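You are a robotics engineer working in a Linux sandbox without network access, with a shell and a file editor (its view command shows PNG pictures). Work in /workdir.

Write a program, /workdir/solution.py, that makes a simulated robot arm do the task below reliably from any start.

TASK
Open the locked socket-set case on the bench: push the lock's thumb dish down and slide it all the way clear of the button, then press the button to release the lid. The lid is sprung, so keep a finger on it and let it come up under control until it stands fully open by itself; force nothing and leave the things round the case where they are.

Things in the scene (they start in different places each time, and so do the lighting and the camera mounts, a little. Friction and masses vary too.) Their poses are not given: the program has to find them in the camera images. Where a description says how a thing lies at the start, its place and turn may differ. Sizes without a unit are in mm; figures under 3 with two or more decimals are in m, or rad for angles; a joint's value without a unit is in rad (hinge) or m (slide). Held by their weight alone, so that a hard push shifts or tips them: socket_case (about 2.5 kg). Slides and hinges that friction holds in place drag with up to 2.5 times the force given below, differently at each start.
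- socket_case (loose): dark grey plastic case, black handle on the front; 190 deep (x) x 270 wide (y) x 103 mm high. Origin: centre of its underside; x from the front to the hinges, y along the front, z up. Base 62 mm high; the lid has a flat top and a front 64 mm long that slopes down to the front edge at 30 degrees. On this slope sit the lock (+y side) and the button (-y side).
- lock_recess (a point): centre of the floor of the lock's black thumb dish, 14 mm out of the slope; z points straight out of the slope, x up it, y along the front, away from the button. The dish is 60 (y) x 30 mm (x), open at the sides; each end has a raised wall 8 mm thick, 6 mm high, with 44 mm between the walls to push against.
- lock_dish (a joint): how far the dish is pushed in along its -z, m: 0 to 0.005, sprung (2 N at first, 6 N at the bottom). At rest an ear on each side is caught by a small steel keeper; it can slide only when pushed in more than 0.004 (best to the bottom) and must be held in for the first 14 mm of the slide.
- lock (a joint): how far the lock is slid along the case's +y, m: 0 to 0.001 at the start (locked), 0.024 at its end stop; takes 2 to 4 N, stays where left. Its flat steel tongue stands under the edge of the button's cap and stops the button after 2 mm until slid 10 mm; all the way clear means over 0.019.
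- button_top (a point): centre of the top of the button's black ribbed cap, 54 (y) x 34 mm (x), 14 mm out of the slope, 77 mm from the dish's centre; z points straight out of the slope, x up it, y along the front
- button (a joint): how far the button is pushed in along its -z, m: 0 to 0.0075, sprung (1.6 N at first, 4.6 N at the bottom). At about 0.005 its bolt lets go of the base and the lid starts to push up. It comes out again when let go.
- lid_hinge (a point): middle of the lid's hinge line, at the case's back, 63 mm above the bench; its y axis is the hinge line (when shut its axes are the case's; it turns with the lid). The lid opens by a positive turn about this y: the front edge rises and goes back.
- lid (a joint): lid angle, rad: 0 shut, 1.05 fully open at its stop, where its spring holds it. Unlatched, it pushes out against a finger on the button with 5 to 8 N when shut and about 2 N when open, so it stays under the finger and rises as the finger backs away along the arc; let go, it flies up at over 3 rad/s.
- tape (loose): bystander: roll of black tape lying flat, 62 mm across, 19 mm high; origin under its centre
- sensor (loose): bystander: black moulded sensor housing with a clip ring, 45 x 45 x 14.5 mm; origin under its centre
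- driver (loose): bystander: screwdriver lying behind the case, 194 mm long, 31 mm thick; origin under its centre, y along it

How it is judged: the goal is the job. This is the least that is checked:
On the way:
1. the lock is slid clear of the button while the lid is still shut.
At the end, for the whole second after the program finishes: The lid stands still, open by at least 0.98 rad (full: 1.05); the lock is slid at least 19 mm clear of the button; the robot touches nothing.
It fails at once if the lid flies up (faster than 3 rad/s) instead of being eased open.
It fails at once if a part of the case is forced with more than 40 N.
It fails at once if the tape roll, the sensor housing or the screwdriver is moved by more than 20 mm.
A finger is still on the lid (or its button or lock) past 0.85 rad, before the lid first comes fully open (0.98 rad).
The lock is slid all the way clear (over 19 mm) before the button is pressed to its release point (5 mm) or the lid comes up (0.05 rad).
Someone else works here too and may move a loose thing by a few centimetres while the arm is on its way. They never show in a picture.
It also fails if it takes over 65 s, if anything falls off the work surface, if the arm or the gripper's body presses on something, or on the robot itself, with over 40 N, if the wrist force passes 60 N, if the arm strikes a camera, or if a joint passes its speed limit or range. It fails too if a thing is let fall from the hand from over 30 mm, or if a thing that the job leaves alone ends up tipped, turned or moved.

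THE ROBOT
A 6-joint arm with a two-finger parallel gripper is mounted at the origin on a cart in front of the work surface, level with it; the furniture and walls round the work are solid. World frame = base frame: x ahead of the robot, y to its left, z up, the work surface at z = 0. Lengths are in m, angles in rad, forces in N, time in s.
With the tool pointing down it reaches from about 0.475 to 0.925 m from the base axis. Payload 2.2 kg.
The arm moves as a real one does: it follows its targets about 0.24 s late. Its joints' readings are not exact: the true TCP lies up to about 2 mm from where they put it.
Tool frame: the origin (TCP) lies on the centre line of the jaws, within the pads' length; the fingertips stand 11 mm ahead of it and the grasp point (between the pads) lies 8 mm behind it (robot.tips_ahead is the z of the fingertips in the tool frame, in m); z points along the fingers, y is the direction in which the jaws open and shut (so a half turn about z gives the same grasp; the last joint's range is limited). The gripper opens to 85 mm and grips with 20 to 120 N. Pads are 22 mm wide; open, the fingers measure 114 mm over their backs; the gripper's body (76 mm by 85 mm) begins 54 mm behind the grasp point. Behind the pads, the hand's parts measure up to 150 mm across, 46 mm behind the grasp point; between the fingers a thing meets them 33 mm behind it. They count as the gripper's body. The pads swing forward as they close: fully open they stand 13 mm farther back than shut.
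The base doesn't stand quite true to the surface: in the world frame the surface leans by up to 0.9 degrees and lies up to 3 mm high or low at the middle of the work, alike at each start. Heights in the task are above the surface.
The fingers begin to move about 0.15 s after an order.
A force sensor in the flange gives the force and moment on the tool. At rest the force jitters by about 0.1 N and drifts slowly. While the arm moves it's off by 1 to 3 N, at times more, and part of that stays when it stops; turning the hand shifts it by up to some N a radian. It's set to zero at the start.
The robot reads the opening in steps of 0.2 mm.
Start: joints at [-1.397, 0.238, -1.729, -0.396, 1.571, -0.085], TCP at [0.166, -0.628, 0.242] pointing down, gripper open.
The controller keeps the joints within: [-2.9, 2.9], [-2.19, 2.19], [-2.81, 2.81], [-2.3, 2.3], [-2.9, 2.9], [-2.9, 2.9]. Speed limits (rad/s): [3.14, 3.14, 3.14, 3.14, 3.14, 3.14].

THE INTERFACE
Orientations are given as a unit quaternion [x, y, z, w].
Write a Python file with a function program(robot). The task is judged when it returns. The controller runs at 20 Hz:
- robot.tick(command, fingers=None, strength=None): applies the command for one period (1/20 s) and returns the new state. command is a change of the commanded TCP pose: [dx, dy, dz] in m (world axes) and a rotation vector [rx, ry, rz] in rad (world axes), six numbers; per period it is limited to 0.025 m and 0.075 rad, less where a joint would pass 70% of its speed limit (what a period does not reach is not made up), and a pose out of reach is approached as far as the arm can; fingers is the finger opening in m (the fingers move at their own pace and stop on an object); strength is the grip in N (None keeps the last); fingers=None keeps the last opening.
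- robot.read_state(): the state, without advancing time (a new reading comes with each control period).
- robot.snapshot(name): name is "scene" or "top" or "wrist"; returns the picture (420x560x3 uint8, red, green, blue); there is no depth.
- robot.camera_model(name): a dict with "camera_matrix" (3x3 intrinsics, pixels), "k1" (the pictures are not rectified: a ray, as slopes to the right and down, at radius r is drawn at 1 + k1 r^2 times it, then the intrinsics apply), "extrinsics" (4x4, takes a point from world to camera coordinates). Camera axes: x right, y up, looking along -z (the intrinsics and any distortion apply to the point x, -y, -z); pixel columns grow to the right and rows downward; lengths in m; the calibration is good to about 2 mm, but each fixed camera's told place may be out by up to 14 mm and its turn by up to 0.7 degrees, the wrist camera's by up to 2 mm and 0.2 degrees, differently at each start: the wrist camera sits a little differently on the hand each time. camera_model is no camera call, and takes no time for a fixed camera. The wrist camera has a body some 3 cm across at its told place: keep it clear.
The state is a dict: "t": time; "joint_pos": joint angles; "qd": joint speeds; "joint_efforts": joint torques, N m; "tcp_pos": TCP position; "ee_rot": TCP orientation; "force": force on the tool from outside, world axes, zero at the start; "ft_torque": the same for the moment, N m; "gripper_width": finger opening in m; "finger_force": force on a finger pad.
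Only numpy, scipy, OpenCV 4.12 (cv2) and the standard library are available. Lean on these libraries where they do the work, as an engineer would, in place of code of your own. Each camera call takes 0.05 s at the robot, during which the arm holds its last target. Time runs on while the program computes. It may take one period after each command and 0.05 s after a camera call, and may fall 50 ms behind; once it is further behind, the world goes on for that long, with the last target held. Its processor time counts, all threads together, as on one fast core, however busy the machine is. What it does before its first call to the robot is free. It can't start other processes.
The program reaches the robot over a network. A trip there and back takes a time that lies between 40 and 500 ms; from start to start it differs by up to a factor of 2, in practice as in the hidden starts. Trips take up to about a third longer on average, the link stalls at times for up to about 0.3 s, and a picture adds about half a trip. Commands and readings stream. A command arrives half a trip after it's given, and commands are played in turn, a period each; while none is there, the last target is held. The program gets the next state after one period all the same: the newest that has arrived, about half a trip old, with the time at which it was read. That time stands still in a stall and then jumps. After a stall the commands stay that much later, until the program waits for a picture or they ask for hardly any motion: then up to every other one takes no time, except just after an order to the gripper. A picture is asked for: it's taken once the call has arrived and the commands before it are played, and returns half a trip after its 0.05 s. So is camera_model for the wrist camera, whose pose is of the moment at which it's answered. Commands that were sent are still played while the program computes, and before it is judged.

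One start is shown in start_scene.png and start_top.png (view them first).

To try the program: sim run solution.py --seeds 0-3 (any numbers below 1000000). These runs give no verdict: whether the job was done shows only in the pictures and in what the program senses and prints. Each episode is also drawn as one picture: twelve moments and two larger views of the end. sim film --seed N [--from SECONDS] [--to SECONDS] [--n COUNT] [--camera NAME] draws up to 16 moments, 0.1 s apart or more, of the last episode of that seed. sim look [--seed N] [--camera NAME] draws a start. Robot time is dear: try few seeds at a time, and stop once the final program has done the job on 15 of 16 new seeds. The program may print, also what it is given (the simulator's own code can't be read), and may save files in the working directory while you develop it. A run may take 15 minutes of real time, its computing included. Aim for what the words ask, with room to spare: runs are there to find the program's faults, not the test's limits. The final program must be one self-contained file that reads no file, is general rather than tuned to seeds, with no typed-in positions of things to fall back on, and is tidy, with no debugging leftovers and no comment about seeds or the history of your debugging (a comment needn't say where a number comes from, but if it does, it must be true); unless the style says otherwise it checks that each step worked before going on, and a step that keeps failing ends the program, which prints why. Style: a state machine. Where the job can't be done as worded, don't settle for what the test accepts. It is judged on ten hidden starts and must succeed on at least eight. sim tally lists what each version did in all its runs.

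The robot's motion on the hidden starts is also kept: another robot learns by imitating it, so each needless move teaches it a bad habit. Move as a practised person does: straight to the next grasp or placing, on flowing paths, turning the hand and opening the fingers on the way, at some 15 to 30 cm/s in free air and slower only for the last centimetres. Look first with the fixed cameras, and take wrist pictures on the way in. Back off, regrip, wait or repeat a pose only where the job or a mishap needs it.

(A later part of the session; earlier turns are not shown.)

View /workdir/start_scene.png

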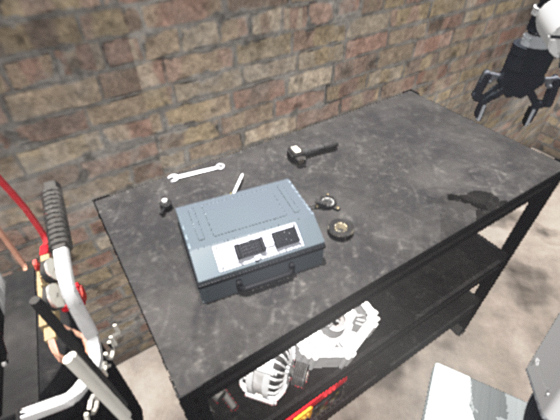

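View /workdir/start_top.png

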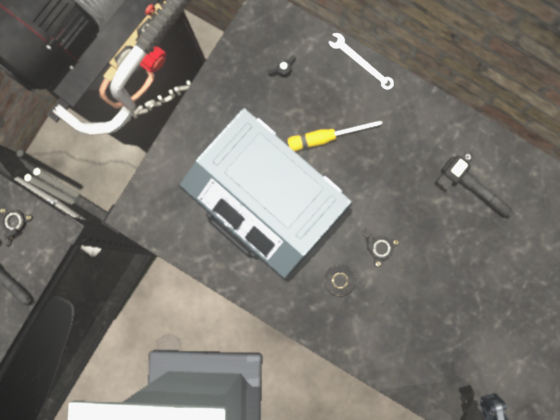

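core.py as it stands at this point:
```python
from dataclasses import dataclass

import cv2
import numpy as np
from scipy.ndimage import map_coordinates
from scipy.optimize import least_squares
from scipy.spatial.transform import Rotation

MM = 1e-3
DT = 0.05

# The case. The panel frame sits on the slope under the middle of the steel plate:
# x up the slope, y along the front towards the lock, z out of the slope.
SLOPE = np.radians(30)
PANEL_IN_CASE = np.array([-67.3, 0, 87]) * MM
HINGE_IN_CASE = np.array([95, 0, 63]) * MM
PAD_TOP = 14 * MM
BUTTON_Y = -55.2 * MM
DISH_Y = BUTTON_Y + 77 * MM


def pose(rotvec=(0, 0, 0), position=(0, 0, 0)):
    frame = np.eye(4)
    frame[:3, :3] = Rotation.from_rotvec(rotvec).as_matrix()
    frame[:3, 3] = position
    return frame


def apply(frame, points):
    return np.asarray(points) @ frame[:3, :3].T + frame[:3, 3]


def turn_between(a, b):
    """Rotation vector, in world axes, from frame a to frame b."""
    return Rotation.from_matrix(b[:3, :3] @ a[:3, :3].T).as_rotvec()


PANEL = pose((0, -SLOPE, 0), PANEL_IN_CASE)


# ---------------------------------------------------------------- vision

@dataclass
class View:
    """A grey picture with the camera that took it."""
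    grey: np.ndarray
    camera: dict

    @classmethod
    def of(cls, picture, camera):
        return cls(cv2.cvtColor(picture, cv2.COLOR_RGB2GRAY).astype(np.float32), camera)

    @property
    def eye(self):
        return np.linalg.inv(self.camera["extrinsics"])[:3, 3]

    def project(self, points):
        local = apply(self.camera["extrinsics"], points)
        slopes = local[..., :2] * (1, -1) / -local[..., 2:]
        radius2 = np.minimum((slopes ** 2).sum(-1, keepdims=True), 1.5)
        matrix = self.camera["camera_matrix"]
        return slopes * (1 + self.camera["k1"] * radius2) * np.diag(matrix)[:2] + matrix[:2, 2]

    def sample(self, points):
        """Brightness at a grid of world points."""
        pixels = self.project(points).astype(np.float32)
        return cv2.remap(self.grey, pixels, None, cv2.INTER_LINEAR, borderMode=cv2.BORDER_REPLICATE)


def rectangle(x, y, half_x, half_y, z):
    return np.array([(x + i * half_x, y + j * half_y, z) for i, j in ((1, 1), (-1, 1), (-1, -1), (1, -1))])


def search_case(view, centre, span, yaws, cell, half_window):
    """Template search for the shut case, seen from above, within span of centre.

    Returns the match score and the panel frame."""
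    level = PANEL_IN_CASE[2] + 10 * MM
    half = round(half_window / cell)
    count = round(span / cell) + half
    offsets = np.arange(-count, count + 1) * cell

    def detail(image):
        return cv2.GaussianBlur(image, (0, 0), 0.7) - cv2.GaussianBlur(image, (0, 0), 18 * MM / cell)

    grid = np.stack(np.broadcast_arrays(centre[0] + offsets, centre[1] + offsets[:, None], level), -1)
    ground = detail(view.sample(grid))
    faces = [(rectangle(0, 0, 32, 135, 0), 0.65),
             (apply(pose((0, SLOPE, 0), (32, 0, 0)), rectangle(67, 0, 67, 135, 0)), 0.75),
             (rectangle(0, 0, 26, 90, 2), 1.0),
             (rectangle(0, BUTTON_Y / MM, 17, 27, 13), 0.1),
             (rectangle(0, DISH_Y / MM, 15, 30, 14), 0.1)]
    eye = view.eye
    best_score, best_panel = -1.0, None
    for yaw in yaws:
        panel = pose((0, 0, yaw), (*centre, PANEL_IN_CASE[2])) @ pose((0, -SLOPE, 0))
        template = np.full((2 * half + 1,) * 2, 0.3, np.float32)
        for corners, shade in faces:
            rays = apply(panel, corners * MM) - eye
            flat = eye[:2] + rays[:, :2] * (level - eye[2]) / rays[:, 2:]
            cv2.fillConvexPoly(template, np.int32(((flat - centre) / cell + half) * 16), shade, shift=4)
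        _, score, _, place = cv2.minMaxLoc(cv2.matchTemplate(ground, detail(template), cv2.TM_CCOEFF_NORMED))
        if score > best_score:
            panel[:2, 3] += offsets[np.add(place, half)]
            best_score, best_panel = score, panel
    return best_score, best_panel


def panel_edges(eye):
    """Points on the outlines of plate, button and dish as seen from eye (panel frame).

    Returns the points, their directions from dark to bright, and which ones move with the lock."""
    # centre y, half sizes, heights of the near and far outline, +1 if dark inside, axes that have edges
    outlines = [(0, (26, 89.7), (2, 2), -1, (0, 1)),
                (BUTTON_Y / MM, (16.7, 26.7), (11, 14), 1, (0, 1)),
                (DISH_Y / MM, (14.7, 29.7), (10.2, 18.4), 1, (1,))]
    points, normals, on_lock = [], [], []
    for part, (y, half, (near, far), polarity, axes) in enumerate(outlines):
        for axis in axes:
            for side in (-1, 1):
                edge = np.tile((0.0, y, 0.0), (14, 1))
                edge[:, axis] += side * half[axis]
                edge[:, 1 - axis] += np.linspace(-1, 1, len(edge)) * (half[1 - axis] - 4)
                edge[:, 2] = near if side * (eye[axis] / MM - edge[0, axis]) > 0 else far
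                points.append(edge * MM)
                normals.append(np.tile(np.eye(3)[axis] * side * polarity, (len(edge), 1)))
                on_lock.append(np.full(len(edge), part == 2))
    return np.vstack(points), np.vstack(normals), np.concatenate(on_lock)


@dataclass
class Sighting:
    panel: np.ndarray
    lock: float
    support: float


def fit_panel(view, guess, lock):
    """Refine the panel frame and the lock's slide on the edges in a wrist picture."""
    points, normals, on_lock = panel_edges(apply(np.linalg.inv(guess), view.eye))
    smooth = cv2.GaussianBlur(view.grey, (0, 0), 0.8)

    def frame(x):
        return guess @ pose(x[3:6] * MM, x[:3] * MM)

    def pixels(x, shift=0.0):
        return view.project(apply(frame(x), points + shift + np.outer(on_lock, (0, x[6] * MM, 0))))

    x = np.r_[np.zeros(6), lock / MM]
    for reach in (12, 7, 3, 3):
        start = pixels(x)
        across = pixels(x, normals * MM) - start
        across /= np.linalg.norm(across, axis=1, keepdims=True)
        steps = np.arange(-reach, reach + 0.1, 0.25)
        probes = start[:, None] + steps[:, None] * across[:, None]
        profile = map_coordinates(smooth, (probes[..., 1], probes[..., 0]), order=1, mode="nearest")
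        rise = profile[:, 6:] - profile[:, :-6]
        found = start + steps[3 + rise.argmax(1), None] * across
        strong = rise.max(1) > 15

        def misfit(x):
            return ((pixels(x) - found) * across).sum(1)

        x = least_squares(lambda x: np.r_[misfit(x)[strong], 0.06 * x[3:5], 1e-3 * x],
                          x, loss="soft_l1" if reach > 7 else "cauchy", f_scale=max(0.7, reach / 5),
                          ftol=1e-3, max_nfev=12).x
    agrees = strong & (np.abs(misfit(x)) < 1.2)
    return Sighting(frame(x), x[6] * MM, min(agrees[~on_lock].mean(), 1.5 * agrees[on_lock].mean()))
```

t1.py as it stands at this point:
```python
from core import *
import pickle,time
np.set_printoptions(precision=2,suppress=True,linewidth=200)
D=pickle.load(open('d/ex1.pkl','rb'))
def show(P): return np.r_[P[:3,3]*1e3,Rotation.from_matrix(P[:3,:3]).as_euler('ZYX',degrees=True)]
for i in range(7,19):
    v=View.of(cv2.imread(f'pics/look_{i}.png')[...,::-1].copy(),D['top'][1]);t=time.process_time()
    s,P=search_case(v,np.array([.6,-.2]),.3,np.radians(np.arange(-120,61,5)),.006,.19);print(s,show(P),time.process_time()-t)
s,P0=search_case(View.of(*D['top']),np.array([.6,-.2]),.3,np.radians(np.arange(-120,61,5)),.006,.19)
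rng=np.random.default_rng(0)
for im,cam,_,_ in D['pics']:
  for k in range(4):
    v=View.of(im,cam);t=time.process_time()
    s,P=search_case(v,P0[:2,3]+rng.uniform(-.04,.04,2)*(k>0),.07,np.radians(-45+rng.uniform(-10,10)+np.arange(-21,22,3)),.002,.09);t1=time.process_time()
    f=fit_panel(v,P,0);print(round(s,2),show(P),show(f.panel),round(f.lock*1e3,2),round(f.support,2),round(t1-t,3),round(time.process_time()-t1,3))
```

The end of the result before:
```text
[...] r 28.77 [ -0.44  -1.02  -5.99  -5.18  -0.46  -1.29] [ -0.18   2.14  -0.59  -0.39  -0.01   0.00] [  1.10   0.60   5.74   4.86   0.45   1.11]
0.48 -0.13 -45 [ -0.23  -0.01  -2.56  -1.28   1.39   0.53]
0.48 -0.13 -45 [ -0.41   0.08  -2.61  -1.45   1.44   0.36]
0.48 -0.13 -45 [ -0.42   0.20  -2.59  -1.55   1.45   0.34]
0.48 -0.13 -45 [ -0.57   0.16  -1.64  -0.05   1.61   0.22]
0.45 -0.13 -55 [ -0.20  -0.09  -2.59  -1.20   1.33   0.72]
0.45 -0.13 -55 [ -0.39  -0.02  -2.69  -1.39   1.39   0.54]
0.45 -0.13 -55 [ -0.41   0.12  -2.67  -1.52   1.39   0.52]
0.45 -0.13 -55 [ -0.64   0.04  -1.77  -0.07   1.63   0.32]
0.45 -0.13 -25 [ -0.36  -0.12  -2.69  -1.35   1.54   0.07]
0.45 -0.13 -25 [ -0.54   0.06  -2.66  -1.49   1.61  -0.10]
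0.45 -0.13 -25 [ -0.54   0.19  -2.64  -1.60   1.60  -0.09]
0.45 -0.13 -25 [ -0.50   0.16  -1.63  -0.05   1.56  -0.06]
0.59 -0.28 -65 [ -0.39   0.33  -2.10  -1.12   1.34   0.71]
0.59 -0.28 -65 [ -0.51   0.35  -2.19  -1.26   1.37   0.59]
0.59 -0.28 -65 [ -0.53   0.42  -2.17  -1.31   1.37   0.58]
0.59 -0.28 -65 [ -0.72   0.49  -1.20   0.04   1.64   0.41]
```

```bash
cd /workdir; cat > solution.py <<'E'
"""Unlock the socket-set case and ease its sprung lid open, using the shut fingers as a thumb.

FIND -> APPROACH -> SIGHT -> PRESS_DISH -> SLIDE_LOCK -> CHECK_LOCK -> PRESS_BUTTON
     -> EASE_LID -> CHECK_LID -> DONE

A step that fails its check is repeated, by way of BACK_OFF where a fresh look is needed;
a step that keeps failing ends the program with the reason.
"""
from collections import Counter, deque
from dataclasses import dataclass, replace
from enum import Enum, auto

import cv2
import numpy as np
from scipy.interpolate import BPoly
from scipy.ndimage import map_coordinates
from scipy.optimize import least_squares
from scipy.spatial.transform import Rotation

MM = 1e-3
DT = 0.05

# The case. The panel frame lies on the slope, under the middle of the steel plate:
# x up the slope, y along the front towards the lock, z out of the slope.
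SLOPE = np.radians(30)
PANEL_IN_CASE = np.array([-67.3, 0, 87]) * MM
HINGE_IN_CASE = np.array([95, 0, 63]) * MM
PAD_TOP = 14 * MM
BUTTON_Y = -55.2 * MM
BUTTON_TRAVEL = 7.5 * MM
DISH_Y = BUTTON_Y + 77 * MM
DISH_TRAVEL = 5 * MM
LOCK_TRAVEL = 24 * MM
LOCK_CLEAR = 21.5 * MM
LID_STOP = 1.05
LID_OPEN = 0.98

# The hand. Its lean is its turn about the panel's y, away from square to the panel.
TIP_HALF_WIDTH = 11 * MM
LEAN_SHUT = np.radians(10)
LEAN_OPEN = np.radians(-20)
LAG_TICKS = 6
FORCE_LIMIT = 28.0


# ---------------------------------------------------------------- geometry

def pose(rotvec=(0, 0, 0), position=(0, 0, 0)):
    frame = np.eye(4)
    frame[:3, :3] = Rotation.from_rotvec(rotvec).as_matrix()
    frame[:3, 3] = position
    return frame


def apply(frame, points):
    return np.asarray(points) @ frame[:3, :3].T + frame[:3, 3]


def turn_between(a, b):
    """Rotation vector, in world axes, from frame a to frame b."""
    return Rotation.from_matrix(b[:3, :3] @ a[:3, :3].T).as_rotvec()


def ease(s):
    s = np.clip(s, 0, 1)
    return s * s * (3 - 2 * s)


def panel_frame(case, lid=0.0):
    return case @ pose((0, lid, 0), HINGE_IN_CASE) @ pose((0, -SLOPE, 0), PANEL_IN_CASE - HINGE_IN_CASE)


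def rectangle(x, y, half_x, half_y, z):
    return np.array([(x + i * half_x, y + j * half_y, z) for i, j in ((1, 1), (-1, 1), (-1, -1), (1, -1))])


# ---------------------------------------------------------------- vision

@dataclass
class Sighting:
    """The case's frame and joints, and how well a picture supports them (0 to 1)."""
    case: np.ndarray
    lid: float = 0.0
    lock: float = 0.0
    support: float = 0.0


class View:
    """A grey picture with the camera that took it."""

    def __init__(self, picture, camera):
        self.grey = cv2.cvtColor(picture, cv2.COLOR_RGB2GRAY).astype(np.float32)
        self.camera = camera
        placement = np.linalg.inv(camera["extrinsics"])
        self.eye, self.gaze = placement[:3, 3], -placement[:3, 2]

    def project(self, points):
        local = apply(self.camera["extrinsics"], points)
        slopes = local[..., :2] * (1, -1) / -local[..., 2:]
        radius2 = np.minimum((slopes ** 2).sum(-1, keepdims=True), 1.5)
        matrix = self.camera["camera_matrix"]
        return slopes * (1 + self.camera["k1"] * radius2) * np.diag(matrix)[:2] + matrix[:2, 2]

    def sample(self, pixels):
        return cv2.remap(self.grey, pixels.astype(np.float32), None, cv2.INTER_LINEAR,
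                         borderMode=cv2.BORDER_REPLICATE)


def search_case(view, centre, span, yaws, cell, half_window, lock=0.0):
    """Template search, on a level plane, for a shut case with its panel within span of centre (x, y)."""
    level = PANEL_IN_CASE[2] + 10 * MM
    half = round(half_window / cell)
    count = round(span / cell) + half
    offsets = np.arange(-count, count + 1) * cell

    def detail(image):
        return cv2.GaussianBlur(image, (0, 0), 0.7) - cv2.GaussianBlur(image, (0, 0), 18 * MM / cell)

    grid = np.stack(np.broadcast_arrays(centre[0] + offsets, centre[1] + offsets[:, None], level), -1)
    ground = detail(view.sample(view.project(grid)))
    # Slope, lid top, plate, button and dish (panel frame, mm), each with its shade.
    faces = [(rectangle(0, 0, 32, 135, 0), 0.65),
             (apply(pose((0, SLOPE, 0), (32, 0, 0)), rectangle(67, 0, 67, 135, 0)), 0.75),
             (rectangle(0, 0, 26, 90, 2), 1.0),
             (rectangle(0, BUTTON_Y / MM, 17, 27, 13), 0.1),
             (rectangle(0, (DISH_Y + lock) / MM, 15, 30, 14), 0.1)]
    matches = []
    for yaw in yaws:
        case = pose((0, 0, yaw))
        case[:2, 3] = centre - apply(case, PANEL_IN_CASE)[:2]
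        panel = panel_frame(case)
        template = np.full((2 * half + 1,) * 2, 0.3, np.float32)
        for corners, shade in faces:
            rays = apply(panel, corners * MM) - view.eye
            flat = view.eye[:2] + rays[:, :2] * (level - view.eye[2]) / rays[:, 2:]
            cv2.fillConvexPoly(template, np.int32(((flat - centre) / cell + half) * 16), shade, shift=4)
        _, score, _, place = cv2.minMaxLoc(cv2.matchTemplate(ground, detail(template), cv2.TM_CCOEFF_NORMED))
        case[:2, 3] += offsets[np.add(place, half)]
        matches.append(Sighting(case, lock=lock, support=score))
    return max(matches, key=lambda match: match.support)


def panel_edges(eye, dish_depth):
    """Points on the outlines of plate, button and dish as seen from eye, all in the panel frame.

    Returns the points, their directions from dark to bright, and which of them move with the lock."""
    # In mm: centre y, half sizes, heights of the near and the far outline; then +1 if dark inside,
    # and the axes across which the outline is used.
    outlines = [(0, (26, 89.7), (2, 2), -1, (0, 1)),
                (BUTTON_Y / MM, (16.7, 26.7), (11, 14), 1, (0, 1)),
                (DISH_Y / MM, (14.7, 29.7), np.subtract((10.2, 18.4), dish_depth / MM), 1, (1,))]
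    points, normals = [], []
    for y, half, (near, far), polarity, axes in outlines:
        for axis in axes:
            for side in (-1, 1):
                edge = np.tile((0.0, y, 0.0), (14, 1))
                edge[:, axis] += side * half[axis]
                edge[:, 1 - axis] += np.linspace(-1, 1, len(edge)) * (half[1 - axis] - 4)
                edge[:, 2] = near if side * (eye[axis] / MM - edge[0, axis]) > 0 else far
                points.append(edge * MM)
                normals.append(np.tile(np.eye(3)[axis] * side * polarity, (len(edge), 1)))
    on_lock = np.concatenate([np.full(len(edge), i >= len(points) - 2) for i, edge in enumerate(points)])
    return np.vstack(points), np.vstack(normals), on_lock


# How far fit_case may expect its guess to be out: the case's x, y, z, its turns about them, the lid.
SLACK_FIRST = np.array([20 * MM, 20 * MM, 20 * MM, 0.008, 0.008, 0.2, 0])
SLACK_SHIFTED = np.array([20 * MM, 20 * MM, 0.3 * MM, 0, 0, 0.2, 0])
SLACK_OPENED = np.array([5 * MM, 5 * MM, 2 * MM, 0.005, 0.002, 0.05, 0.2])


def fit_case(view, guess, slack, dish_depth=0.0):
    """Fit the case's frame, lid and lock to the panel's edges in a wrist picture."""
    eye = apply(np.linalg.inv(panel_frame(guess.case, guess.lid)), view.eye)
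    points, normals, on_lock = panel_edges(eye, dish_depth)
    slide = np.outer(on_lock, (0, 1, 0))
    smooth = cv2.GaussianBlur(view.grey, (0, 0), 0.8)

    def sighting(x):
        change = x[:7] * slack
        return Sighting(guess.case @ pose(change[3:6], change[:3]), guess.lid + change[6], x[7] * LOCK_TRAVEL)

    def pixels(x, shift=0.0):
        seen = sighting(x)
        return view.project(apply(panel_frame(seen.case, seen.lid), points + seen.lock * slide + shift))

    def best_place(places, across):
        """Which of several placings of some edge points has the most contrast across them."""
        contrast = view.sample(places + 3 * across) - view.sample(places - 3 * across)
        return np.clip(contrast, 0, 120).sum(1).argmax()

    x = np.zeros(8)
    for stage, reach in enumerate((10, 6, 3, 3)):
        start = pixels(x)
        across = pixels(x, normals * MM) - start
        across /= np.linalg.norm(across, axis=1, keepdims=True)
        if stage == 0:
            shifts = np.mgrid[-40:41:2, -40:41:2].reshape(2, -1).T
            start += shifts[best_place(start[~on_lock] + shifts[:, None], across[~on_lock])]
        elif stage == 1:
            locks = np.linspace(0, 1, 25)
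            places = start + locks[:, None, None] * (pixels(x, LOCK_TRAVEL * slide) - start)
            best = best_place(places[:, on_lock], across[on_lock])
            start, x[7] = places[best], locks[best]
        steps = np.arange(-reach, reach + 0.1, 0.25)
        probes = start[:, None] + steps[:, None] * across[:, None]
        profile = map_coordinates(smooth, (probes[..., 1], probes[..., 0]), order=1, mode="nearest")
        rise = profile[:, 6:] - profile[:, :-6]
        found = start + steps[3 + rise.argmax(1), None] * across
        in_picture = ((start > 2) & (start < np.subtract(smooth.shape[::-1], 3))).all(1)
        used = in_picture & (rise.max(1) > 15) & (~on_lock | (stage > 0))

        def misfit(x):
            return ((pixels(x) - found) * across).sum(1)

        x = least_squares(lambda x: np.r_[misfit(x)[used], 0.5 * x[:7], 1e-3 * x[7]], x,
                          loss="cauchy" if stage else "soft_l1", f_scale=max(0.7, reach / 5),
                          ftol=1e-3, max_nfev=10).x
    agrees = used & (np.abs(misfit(x)) < 1.2)
    return replace(sighting(x), support=min(agrees[~on_lock].mean(), 2 * agrees[on_lock].mean()))


# ---------------------------------------------------------------- arm

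class Mishap(Exception):
    """A step failed its check in a way that calls for a fresh look."""


class Arm:
    """Streams absolute TCP targets, with the fingers shut, and keeps the latest reading."""

    def __init__(self, robot):
        self.robot = robot
        self.state = robot.read_state()
        self.fresh = True
        self.target = self.tcp
        self.forces = deque([self.state["force"]], maxlen=5)
        self.force_zero = np.zeros(3)

    @property
    def tcp(self):
        return pose(Rotation.from_quat(self.state["ee_rot"]).as_rotvec(), self.state["tcp_pos"])

    @property
    def force(self):
        return np.mean(list(self.forces)[-2:], axis=0) - self.force_zero

    def step(self, target, guarded=True):
        before = self.state["t"]
        command = np.r_[target[:3, 3] - self.target[:3, 3], turn_between(self.target, target)]
        self.state = self.robot.tick(command, fingers=0.0)
        self.target = target
        self.fresh = self.state["t"] > before
        self.forces.append(self.state["force"])
        if guarded and np.linalg.norm(self.force) > FORCE_LIMIT:
            raise Mishap("the hand met too much resistance")

    def glide(self, goal, via=(), speed=0.2, guarded=True):
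        """Move to goal along a Bezier curve drawn towards the via points, turning on the way."""
        start = self.target
        curve = BPoly(np.array([start[:3, 3], *via, goal[:3, 3]])[:, None], [0, 1])
        turn = turn_between(start, goal)
        length = np.linalg.norm(np.diff(curve(np.linspace(0, 1, 20)), axis=0), axis=1).sum()
        ticks = int(max(length / speed, np.linalg.norm(turn) / 0.7, 0.6) / DT)
        for s in ease(np.arange(1, ticks + 1) / ticks):
            target = pose(turn * s) @ start
            target[:3, 3] = curve(s)
            self.step(target, guarded)

    def settle(self, speed):
        """Hold the target until the arm, which follows late, is slower than speed."""
        for _ in range(30):
            before = self.state
            self.step(self.target, guarded=False)
            moved = np.linalg.norm(self.state["tcp_pos"] - before["tcp_pos"])
            if moved < speed * min(self.state["t"] - before["t"], DT):
                return

    def rezero(self):
        """In free air, take the present pose as the commanded one and the present force as zero."""
        self.settle(3 * MM)
        self.target = self.tcp
        self.force_zero = np.mean(self.forces, axis=0)

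    def view(self, name):
        return View(self.robot.snapshot(name), self.robot.camera_model(name))


# ---------------------------------------------------------------- the job

class State(Enum):
    FIND = auto()
    APPROACH = auto()
    SIGHT = auto()
    PRESS_DISH = auto()
    SLIDE_LOCK = auto()
    CHECK_LOCK = auto()
    PRESS_BUTTON = auto()
    EASE_LID = auto()
    CHECK_LID = auto()
    BACK_OFF = auto()
    DONE = auto()


class GiveUp(Exception):
    """The job cannot be finished."""


class Job:
    """One method per state; each returns the next state."""

    MAX_VISITS = 4
    TIME_LIMIT = 58.0

    def __init__(self, robot):
        self.arm = Arm(robot)
        self.tips_ahead = robot.tips_ahead
        self.seen = None                # latest Sighting of the case
        self.aim = np.zeros(3)          # where the fingertips are sent, panel frame
        self.height_error = 0.0         # felt height of the panel less its seen height
        self.extra_depth = 0.0          # added to the button press after one that released nothing
        self.trouble = ""

    def run(self):
        state, visits = State.FIND, Counter()
        while state is not State.DONE:
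            visits[state] += 1
            if visits[state] > self.MAX_VISITS:
                raise GiveUp(f"{state.name} keeps failing: {self.trouble}")
            if self.arm.state["t"] > self.TIME_LIMIT:
                raise GiveUp(f"out of time at {state.name}: {self.trouble}")
            try:
                state = getattr(self, state.name.lower())()
            except Mishap as mishap:
                state = self.retry(State.BACK_OFF, f"{state.name}: {mishap}")

    def retry(self, state, trouble):
        self.trouble = trouble
        print(f"{trouble}; going to {state.name}")
        return state

    # Frames and forces

    def hand_pose(self, point, lid=0.0):
        """TCP pose with the fingertips over point (panel frame) and their lower edge at its height."""
        lean = np.interp(lid, (0, LID_STOP), (LEAN_SHUT, LEAN_OPEN))
        tips = np.add(point, (0, 0, TIP_HALF_WIDTH * abs(np.sin(lean))))
        return (panel_frame(self.seen.case, lid) @ pose((0, lean, 0), tips)
                @ pose((np.pi, 0, 0), (0, 0, self.tips_ahead)))

    def in_world(self, point):
        return self.hand_pose(point)[:3, 3]

    def fingertips(self):
        """Where the fingertips are over the shut lid, in the terms of hand_pose."""
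        tips = apply(np.linalg.inv(panel_frame(self.seen.case)) @ self.arm.tcp, (0, 0, self.tips_ahead))
        return tips - (0, 0, TIP_HALF_WIDTH * np.sin(LEAN_SHUT))

    def force(self):
        """Force on the hand in the shut lid's panel axes."""
        return self.arm.force @ panel_frame(self.seen.case)[:3, :3]

    def yaw(self):
        return np.arctan2(self.seen.case[1, 0], self.seen.case[0, 0])

    def viewpoint(self, height=65 * MM):
        return self.hand_pose((-10 * MM, DISH_Y, height))

    def come_over(self, y, via=()):
        """Glide in, square to the panel at the last, until just above the pad at y."""
        self.aim = np.array([0, y, PAD_TOP + self.height_error + 4 * MM])
        self.arm.glide(self.hand_pose(self.aim), [*via, self.in_world((0, y, 42 * MM))], speed=0.14)

    def bear_down(self, push, gain, floor):
        """One period of pressing with push newtons, the fingertips being sent no lower than floor.

        They also drag down the slope, which turns the load towards the vertical: a load square to
        the slope would shove the case along the bench."""
        along, _, normal = self.force()
        if self.arm.fresh:
            self.aim[2] = max(self.aim[2] - gain * DT * (push - normal), floor)
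            self.aim[0] = np.clip(self.aim[0] - 1.2 * MM * DT * (0.45 * normal - along), -6 * MM, 0)
        self.arm.step(self.hand_pose(self.aim))

    # States

    def find(self):
        view = self.arm.view("top")
        middle = (view.eye + view.gaze * (PANEL_IN_CASE[2] - view.eye[2]) / view.gaze[2])[:2]
        facing_robot = np.arctan2(middle[1], middle[0]) + np.radians(np.arange(-90, 91, 5))
        self.seen = search_case(view, middle, 0.3, facing_robot, cell=6 * MM, half_window=0.15)
        if self.seen.support < 0.42:
            return self.retry(State.FIND, "the top camera shows no case")
        return State.APPROACH

    def approach(self):
        goal = self.viewpoint()
        self.arm.glide(goal, [(self.arm.target[:3, 3] + goal[:3, 3]) / 2 + (0, 0, 0.03)], speed=0.21)
        return State.SIGHT

    def sight(self):
        self.arm.settle(20 * MM)
        view = self.arm.view("wrist")
        match = search_case(view, panel_frame(self.seen.case)[:2, 3], 0.09,
                            self.yaw() + np.radians(np.arange(-21, 22, 3)),
                            cell=3 * MM, half_window=0.09, lock=self.seen.lock)
        if match.support < 0.5:
            raise Mishap("the wrist camera does not show the shut case")
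        seen = fit_case(view, match, SLACK_FIRST)
        self.arm.rezero()
        if seen.support < 0.6:
            self.seen = match
            self.arm.glide(self.viewpoint())
            return self.retry(State.SIGHT, "the panel is only partly in view")
        self.seen = seen
        return State.PRESS_BUTTON if seen.lock > LOCK_CLEAR else State.PRESS_DISH

    def press_dish(self):
        self.come_over(DISH_Y + self.seen.lock + 10 * MM)
        bottom = PAD_TOP - DISH_TRAVEL
        first_touch = self.aim[2]
        for _ in range(80):
            self.bear_down(10.0, 1.3 * MM, floor=bottom - 8 * MM)
            height, normal = self.fingertips()[2], self.force()[2]
            if normal < 2.5:
                first_touch = height
            if normal > 8.0:
                break
        else:
            raise Mishap("the dish is not under the fingers")
        if abs(height - bottom) > 4 * MM or first_touch - height < 2.7 * MM:
            raise Mishap("what is under the fingers does not give like the dish")
        self.height_error = height - bottom
        return State.SLIDE_LOCK

    def slide_lock(self):
        goal = self.fingertips()[1] + LOCK_TRAVEL + 0.5 * MM - self.seen.lock
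        under_way = deque([0.0], maxlen=LAG_TICKS)
        for _ in range(80):
            remaining, drag = goal - self.fingertips()[1], -self.force()[1]
            if remaining < 0.8 * MM or drag > 15.0:
                break
            advance = min(0.4 * (remaining - sum(under_way)), under_way[-1] + 0.3 * MM, 1.1 * MM)
            under_way.append(np.clip(advance, 0, max(goal + 10 * MM - self.aim[1], 0)))
            self.aim[1] += under_way[-1]
            # A stiff lock calls for a harder press, so that the bench holds the case.
            self.bear_down(np.clip(3.5 + 1.6 * drag, 9.0, 18.0), 0.8 * MM, floor=-4 * MM)
        return State.CHECK_LOCK

    def check_lock(self):
        seen = fit_case(self.arm.view("wrist"), self.seen, SLACK_SHIFTED, DISH_TRAVEL)
        if seen.support < 0.3:
            raise Mishap("the lock cannot be made out")
        sent_to = apply(panel_frame(self.seen.case), self.aim)
        self.aim = apply(np.linalg.inv(panel_frame(seen.case)), sent_to)
        self.seen = seen
        if seen.lock < LOCK_CLEAR:
            return self.retry(State.SLIDE_LOCK, f"the lock has slid only {seen.lock / MM:.1f} mm")
        return State.PRESS_BUTTON

    def press_button(self):
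        if not self.extra_depth:
            x, y, z = self.fingertips()
            self.come_over(BUTTON_Y, via=[self.in_world((x, y, max(z, 45 * MM)))])
        top = PAD_TOP + self.height_error
        floor = top - BUTTON_TRAVEL - self.extra_depth
        for _ in range(50):
            self.bear_down(10.0, 1.7 * MM, floor)
            depth, normal = top - self.fingertips()[2], self.force()[2]
            if self.aim[2] <= floor and (depth > 6.3 * MM + self.extra_depth or normal > 6.0):
                break
        if depth < 3.5 * MM:
            raise Mishap("the button is blocked")
        return State.EASE_LID

    def on_arc(self, lid, lift=0.0):
        """Hand pose on the button at a lid angle, raised by lift. The button comes out as the lid's push fades."""
        let_out = (0, BUTTON_Y, PAD_TOP + self.height_error - 1.5 * MM)
        target = self.hand_pose(self.aim + (let_out - self.aim) * np.clip(lid / 0.9, 0, 1), lid)
        target[2, 3] += lift
        return target

    def ease_lid(self):
        rise = np.cross(self.seen.case[:3, 1], self.arm.tcp[:3, 3] - apply(self.seen.case, HINGE_IN_CASE))
        rise /= np.linalg.norm(rise)
        start = self.arm.tcp[:3, 3]
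        pushes = []
        for t in np.arange(1, 73) * DT:
            lid = (LID_STOP + 0.04) * ease(t / 3.0)
            self.arm.step(self.on_arc(lid, lift=60 * MM * ease((t - 2.7) / 0.9)))
            if len(pushes) < 4 and (self.arm.tcp[:3, 3] - start) @ rise > 12 * MM:
                pushes.append(self.arm.force @ rise)
                if len(pushes) == 4 and np.mean(pushes) < 1.5:
                    for s in ease(np.linspace(1, 0, 20)):
                        self.arm.step(self.on_arc(lid * s))
                    self.extra_depth += 1.5 * MM
                    return self.retry(State.PRESS_BUTTON, "the lid did not follow the fingers")
        return State.CHECK_LID

    def check_lid(self):
        self.arm.settle(10 * MM)
        seen = fit_case(self.arm.view("wrist"), replace(self.seen, lid=LID_STOP), SLACK_OPENED)
        if seen.support < 0.4 or seen.lid < LID_OPEN:
            raise GiveUp("the lid is not seen standing open")
        print(f"Open: lid at {seen.lid:.2f} rad, lock slid {seen.lock / MM:.1f} mm")
        return State.DONE

    def back_off(self):
        self.extra_depth = 0.0
        clear = self.arm.target[:3, 3] + 0.05 * panel_frame(self.seen.case)[:3, 2]
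        self.arm.glide(self.viewpoint(100 * MM), [clear], speed=0.12, guarded=False)
        return State.SIGHT


def program(robot):
    try:
        Job(robot).run()
    except GiveUp as reason:
        print(f"Stopped: {reason}")
E
cat > wrap.py <<'E'

import pickle as _pk, os as _os
_prog=program
def program(robot):
    L=dict(log=[],views=[],fits=[],st=[]);J=[]
    _step=Arm.step;_view=Arm.view;_fit=globals()['fit_case'];_init=Job.__init__;_sr=globals()['search_case']
    def init(self,r): _init(self,r);J.append(self)
    def step(self,target,guarded=True):
        try:_step(self,target,guarded)
        finally: L['log'].append((L['st'][-1][0],target,self.state,self.force,J[0].seen.case))
    def view(self,name):
        p=robot.snapshot(name);c=robot.camera_model(name);L['views'].append((L['st'][-1][0],p,c));return View(p,c)
    def fit(v,g,s,d=0.):
        r=_fit(v,g,s,d);L['fits'].append((len(L['views'])-1,dict(vars(g)),s,d,dict(vars(r))));return r
    def sr(*a,**k):
        r=_sr(*a,**k);L.setdefault('sr',[]).append(dict(vars(r)));return r
    Job.__init__=init;Arm.step=step;Arm.view=view;globals()['fit_case']=fit;globals()['search_case']=sr
    for s in State:
        n=s.name.lower()
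        if hasattr(Job,n):
            def mk(f,n):
                def g(self): L['st'].append((n,robot.read_state()['t']));return f(self)
                return g
            setattr(Job,n,mk(getattr(Job,n),n))
    try:_prog(robot)
    finally:
        L['he']=J[0].height_error
        k=len(_os.listdir('logs'));name=f"logs/{k:03d}_{_os.getpid()}_{int(L['views'][0][1].sum())%9973}.pkl";_pk.dump(L,open(name,'wb'));print(name)
E
cat > rep.py <<'E'
import sys,pickle
from solution import *
np.set_printoptions(linewidth=200,formatter={'float':lambda x:f'{x:6.1f}'})
def show(c): return np.r_[apply(c,PANEL_IN_CASE)*1e3,Rotation.from_matrix(c[:3,:3]).as_euler('ZYX',degrees=True)]
for f in [a for a in sys.argv[1:] if a.endswith('pkl')]:
    L=pickle.load(open(f,'rb'));print('==',f,' '.join(f'{n}@{t:.1f}' for n,t in L['st']),f"he={L['he']*1e3:.1f}")
    for r in L['sr']: print('  search    ',show(r['case']),f"{r['support']:.2f}")
    for i,g,s,d,r in L['fits']: print(f"  {L['views'][i][0]:10s}",show(r['case']),f"{r['support']:.2f} lock {r['lock']*1e3:.1f} lid {r['lid']:.3f}")
    o=''
    for n in('slide_lock','press_button','ease_lid'):
        F=np.array([l[3]@panel_frame(l[4])[:3,:3] for l in L['log'] if l[0]==n])
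        if len(F):o+=f" {n} med{np.median(F,0)} max|F| {np.linalg.norm(F,axis=1).max():.1f}"
    print(' ',o,f"q3min {min(l[2]['joint_pos'][2] for l in L['log']):.2f}")
    if '-v' in sys.argv:
        for i,(n,C,s,F,case) in enumerate(L['log']):
            if n=='approach' or i%2: continue
            P=panel_frame(case);I=np.linalg.inv(P);T=pose(Rotation.from_quat(s['ee_rot']).as_rotvec(),s['tcp_pos']);tip=lambda T:apply(I@T,[0,0,.011])*1e3-[0,0,1.9]
            print(f"{n:12s} {s['t']:.2f}",tip(C),tip(T),F@P[:3,:3])
E
mkdir -p logs; cat solution.py wrap.py > dev.py; sim run dev.py --seeds 1; python3 rep.py -v logs/*.pkl
```

```text
seed 1: ran (14.77 s, 0.05 s of it while the program computed)
  peaks (forces smoothed over 0.04 s; joint_speed as a share of its limit): {'wrist_N': 13.11, 'joint_speed': 0.21}
  printed:
    PRESS_BUTTON: the button is blocked; going to BACK_OFF
    SIGHT: the wrist camera does not show the shut case; going to BACK_OFF
    SIGHT: the wrist camera does not show the shut case; going to BACK_OFF
    SIGHT: the wrist camera does not show the shut case; going to BACK_OFF
    Stopped: SIGHT keeps failing: SIGHT: the wrist camera does not show the shut case
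    logs/000_1932_7230.pkl
seed 1 drawn, picture: /workdir/pics/film_4_1.png
1 run
== logs/000_1932_7230.pkl find@0.0 approach@0.1 sight@2.9 press_dish@3.6 slide_lock@5.4 check_lock@7.0 press_button@7.2 back_off@8.9 sight@10.0 back_off@10.6 sight@11.1 back_off@11.7 sight@12.3 back_off@12.9 he=-1.9
  search     [ 512.3 -181.2   87.0  -38.9    0.0    0.0] 0.68
  search     [ 524.3 -196.2   87.0  -35.9    0.0    0.0] 0.83
  search     [ 553.5 -202.7   87.0  -58.7    0.0    0.0] 0.44
  search     [ 556.5 -199.7   87.0  -58.7    0.0    0.0] 0.43
  search     [ 556.5 -199.7   87.0  -58.7    0.0    0.0] 0.43
  sight      [ 523.2 -196.4   89.1  -37.3    0.1    0.1] 1.00 lock -0.1 lid 0.000
  check_lock [ 523.5 -196.7   88.7  -37.7    0.1    0.1] 0.54 lock 23.4 lid 0.000
   slide_lock med[   2.6   -3.3    8.8] max|F| 12.8 press_button med[   0.3    0.2    1.3] max|F| 13.4 q3min -2.47
sight        2.97 [ -10.0   21.8   65.0] [  -4.3   10.0   70.4] [  -1.3    2.9    2.3]
sight        3.07 [ -10.0   21.8   65.0] [  -4.9   16.5   68.8] [  -1.1    3.3    2.3]
sight        3.17 [ -10.0   21.8   65.0] [  -5.0   19.6   67.7] [  -0.9    3.3    2.2]
sight        3.52 [ -10.0   21.8   65.0] [  -4.7   21.4   66.6] [  -1.0    3.3    2.4]
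press_dish   3.62 [ -19.9   28.3   71.9] [ -20.8   28.2   73.3] [  -0.2    0.0   -0.0]
press_dish   3.72 [ -13.9   29.3   62.1] [ -20.8   28.2   73.3] [  -0.3   -0.1    0.2]
press_dish   3.82 [  -6.7   30.5   47.6] [ -19.9   28.7   71.9] [  -0.6    0.2    0.0]
press_dish   3.92 [  -1.9   31.4   33.1] [ -16.5   29.9   66.6] [  -1.2    0.0    0.6]
press_dish   4.02 [  -0.1   31.7   22.2] [ -11.3   30.9   56.9] [  -1.0    0.1    0.1]
press_dish   4.12 [   0.0   31.7   18.0] [  -6.3   31.7   44.8] [   0.4    0.8    0.6]
press_dish   4.22 [   0.0   31.7   16.8] [  -3.0   31.6   33.3] [  -0.0    0.1   -0.0]
press_dish   4.32 [   0.0   31.7   15.5] [  -0.7   29.6   24.8] [   0.4    0.6   -0.2]
press_dish   4.42 [   0.0   31.7   14.1] [   0.2   29.6   20.2] [   1.0   -0.7    0.1]
press_dish   4.52 [   0.0   31.7   12.8] [   0.1   31.0   17.6] [   0.1    0.3   -0.0]
press_dish   4.62 [   0.0   31.7   11.5] [   0.2   31.3   15.7] [   0.1    0.2    0.2]
press_dish   4.72 [   0.0   31.7   10.3] [   0.2   31.4   14.2] [  -0.0    0.1    0.2]
press_dish   4.82 [  -0.0   31.7    9.0] [   0.3   31.5   12.8] [  -0.3    0.5    1.3]
press_dish   4.92 [  -0.2   31.7    7.9] [   0.3   31.5   11.5] [  -0.4   -0.4    2.7]
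press_dish   5.02 [  -0.4   31.7    7.0] [   0.3   31.5   10.3] [  -0.6   -1.0    3.8]
press_dish   5.12 [  -0.7   31.7    6.3] [   0.3   31.5    9.1] [  -0.6   -0.8    4.8]
press_dish   5.22 [  -1.0   31.7    5.6] [   0.2   31.5    8.1] [  -0.8   -0.4    5.7]
press_dish   5.32 [  -1.4   31.7    5.1] [   0.2   31.5    7.4] [  -0.5   -0.3    6.6]
slide_lock   5.42 [  -1.9   32.0    4.8] [  -0.0   31.6    6.8] [  -1.0   -1.6    8.9]
slide_lock   5.52 [  -2.6   33.5    4.9] [   0.1   31.8    6.4] [  -0.8   -1.9   10.7]
slide_lock   5.62 [  -3.2   35.7    5.0] [   0.2   31.9    6.2] [  -0.5   -1.6   11.8]
slide_lock   5.72 [  -3.9   37.9    5.2] [   0.2   32.0    6.0] [  -0.5   -2.4   12.5]
slide_lock   5.82 [  -4.6   40.1    5.5] [   0.3   32.8    6.0] [   0.4   -3.4   11.6]
slide_lock   5.92 [  -5.1   42.3    5.7] [   0.1   34.4    6.1] [   1.8   -3.3    9.8]
slide_lock   6.02 [  -5.4   44.5    5.7] [  -0.0   36.2    6.3] [   2.7   -3.4    7.7]
slide_lock   6.12 [  -5.4   46.7    5.6] [  -0.1   38.2    6.6] [   4.3   -3.3    5.8]
slide_lock   6.22 [  -5.2   48.9    5.3] [  -0.1   40.3    6.8] [   4.4   -3.6    5.7]
slide_lock   6.32 [  -5.0   51.1    5.0] [  -0.0   42.5    6.9] [   3.9   -3.6    5.5]
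slide_lock   6.42 [  -4.8   53.3    4.7] [  -0.0   44.7    6.7] [   4.1   -3.7    5.4]
slide_lock   6.52 [  -4.6   55.5    4.4] [  -0.0   46.9    6.5] [   4.2   -3.5    5.5]
slide_lock   6.62 [  -4.4   57.2    4.1] [   0.0   49.2    6.2] [   3.7   -3.1    6.1]
slide_lock   6.72 [  -4.3   57.8    3.9] [   0.1   51.5    6.0] [   3.3   -3.8    8.2]
slide_lock   6.82 [  -4.4   57.9    3.8] [   0.2   53.6    5.8] [   2.5   -3.3    9.2]
slide_lock   6.92 [  -4.7   58.1    3.9] [   0.3   55.0    5.7] [   1.7   -3.0   10.4]
press_button 7.22 [  -5.3   58.1    5.6] [  -0.4   55.9    6.3] [   2.2   -3.7   11.7]
press_button 7.32 [  -4.5   56.2   12.2] [  -0.4   55.9    6.2] [   2.6   -4.9   11.9]
press_button 7.42 [  -3.2   48.4   21.7] [  -0.5   55.9    6.4] [   2.8   -4.8   11.3]
press_button 7.52 [  -1.9   31.5   30.2] [  -0.3   55.7    9.3] [   3.2   -2.2    4.4]
press_button 7.62 [  -1.0    7.1   34.8] [  -2.6   54.3   15.3] [   0.7    0.5    0.2]
press_button 7.72 [  -0.4  -18.8   34.6] [  -3.4   45.7   23.0] [   0.6    0.3   -0.3]
press_button 7.82 [  -0.1  -39.6   30.4] [  -1.8   28.0   28.9] [   0.4    0.5    1.3]
press_button 7.92 [  -0.0  -51.2   24.1] [  -1.3    6.1   31.0] [  -0.2    0.1    0.6]
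press_button 8.02 [  -0.0  -54.9   18.4] [  -0.7  -15.5   29.8] [   0.1    1.1    0.9]
press_button 8.12 [   0.0  -55.2   16.1] [   1.6  -36.8   26.9] [  -0.1   -4.8    0.6]
press_button 8.22 [   0.0  -55.2   14.5] [   1.2  -44.9   22.9] [  -0.2    0.5   -0.5]
press_button 8.32 [  -0.0  -55.2   12.7] [   0.7  -50.8   19.4] [  -0.2   -0.3   -0.1]
press_button 8.42 [  -0.0  -55.2   11.0] [   0.0  -52.9   16.7] [   0.2    0.1    0.7]
press_button 8.52 [  -0.0  -55.2    9.4] [  -1.0  -53.4   14.4] [   0.0    0.1    0.4]
press_button 8.62 [  -0.1  -55.2    7.9] [  -1.2  -53.5   12.8] [   0.7    0.5    2.5]
press_button 8.72 [  -0.1  -55.2    6.6] [  -1.2  -53.5   11.0] [   0.2    0.3    3.1]
press_button 8.82 [  -0.3  -55.2    5.4] [  -1.1  -53.5    9.4] [   0.2    0.1    3.7]
press_button 8.92 [  -0.4  -55.2    4.6] [   1.1  -53.6    8.6] [   1.7    0.2    6.3]
back_off     9.02 [  -0.4  -55.1    7.1] [  -0.2  -53.5    7.2] [  -0.5   -0.4    7.1]
back_off     9.12 [  -0.5  -54.5   14.1] [  -1.1  -53.6    6.2] [  -1.5    0.0    8.4]
back_off     9.22 [  -0.8  -52.2   24.2] [  -0.6  -53.5    6.7] [  -1.5   -0.5    8.5]
back_off     9.32 [  -1.4  -47.1   36.6] [   2.1  -53.5   10.8] [   2.0    0.7    3.9]
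back_off     9.42 [  -2.5  -38.6   50.0] [   2.1  -54.3   17.7] [   3.2    0.6    2.3]
back_off     9.52 [  -3.9  -26.9   63.6] [   1.9  -53.6   27.5] [   2.6   -0.4    2.0]
back_off     9.62 [  -5.7  -13.0   76.2] [   1.2  -47.5   39.2] [   2.5   -1.7    2.0]
back_off     9.72 [  -7.5    1.3   86.9] [  -0.9  -37.9   51.3] [   2.7   -2.9    1.9]
back_off     9.82 [  -9.0   13.5   95.0] [  -3.2  -24.7   63.5] [   0.7    1.0    0.2]
back_off     9.92 [  -9.9   20.8   99.4] [  -4.9  -11.9   75.0] [   0.4   -0.2   -0.3]
sight        10.02 [ -10.0   21.8  100.0] [  -8.4    1.0   84.2] [  -0.3    0.0   -0.5]
sight        10.12 [ -10.0   21.8  100.0] [ -11.4   13.2   91.5] [   0.0    1.0   -0.2]
sight        10.22 [ -10.0   21.8  100.0] [ -11.2   18.2   95.8] [   0.4    0.5    0.1]
sight        10.32 [ -10.0   21.8  100.0] [ -11.0   20.4   97.9] [   0.5   -0.0   -0.4]
back_off     10.62 [ -10.0   21.8  102.3] [ -10.3   21.8   99.7] [   0.1    0.3   -0.4]
back_off     10.72 [ -10.0   21.8  114.9] [ -10.2   21.8   99.8] [  -0.0    0.1   -0.3]
back_off     10.82 [ -10.0   21.8  124.5] [  -9.9   21.2  101.8] [  -0.4    0.4   -0.9]
back_off     10.92 [ -10.0   21.8  121.0] [  -7.8   18.9  108.4] [  -0.2   -0.1   -0.7]
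back_off     11.02 [ -10.0   21.8  108.0] [  -6.9   20.5  116.8] [   0.3   -0.5    0.5]
back_off     11.12 [ -10.0   21.8  100.0] [  -7.9   24.5  119.8] [   0.2   -0.1    0.5]
sight        11.22 [ -10.0   21.8  100.0] [  -8.7   23.6  114.7] [   0.4    0.3    0.7]
sight        11.32 [ -10.0   21.8  100.0] [  -9.6   22.9  107.8] [  -0.1    0.8    0.2]
sight        11.42 [ -10.0   21.8  100.0] [  -9.9   21.6  103.4] [   0.2    0.8   -0.0]
sight        11.52 [ -10.0   21.8  100.0] [ -10.0   20.8  101.2] [   0.4    0.6   -0.2]
back_off     11.82 [ -10.0   21.8  108.0] [ -10.2   21.1   99.8] [   0.2    0.2   -0.1]
back_off     11.92 [ -10.0   21.8  121.0] [ -10.2   21.1   99.9] [  -0.2    0.2   -0.2]
back_off     12.02 [ -10.0   21.8  124.5] [  -9.9   21.5  104.0] [   0.9    0.2   -1.3]
back_off     12.12 [ -10.0   21.8  114.9] [  -9.2   22.1  112.4] [   0.1    0.5   -0.8]
back_off     12.22 [ -10.0   21.8  102.3] [  -9.0   23.3  118.4] [   0.1    0.3    0.1]
sight        12.32 [ -10.0   21.8  100.0] [ -10.4   25.7  117.6] [  -0.3    0.9    0.1]
sight        12.42 [ -10.0   21.8  100.0] [ -10.8   23.8  110.6] [   0.3   -0.4    0.5]
sight        12.52 [ -10.0   21.8  100.0] [ -11.1   21.7  104.7] [   0.1    0.6    1.0]
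sight        12.62 [ -10.0   21.8  100.0] [ -11.0   20.3  101.5] [   0.4    0.3    0.5]
back_off     12.92 [ -10.0   21.8  102.3] [ -10.7   20.9   99.7] [   0.1    0.3    0.6]
back_off     13.02 [ -10.0   21.8  114.9] [ -10.3   21.1   99.8] [   0.1    0.2    0.2]
back_off     13.12 [ -10.0   21.8  124.5] [ -10.2   21.3  101.2] [   0.2    0.4   -0.4]
back_off     13.22 [ -10.0   21.8  121.0] [  -9.4   21.9  108.1] [   0.6    0.5   -0.3]
back_off     13.32 [ -10.0   21.8  108.0] [  -8.2   22.6  116.5] [   0.1    1.0   -0.0]
back_off     13.42 [ -10.0   21.8  100.0] [  -8.5   24.9  119.4] [   0.4    0.0    0.2]
```

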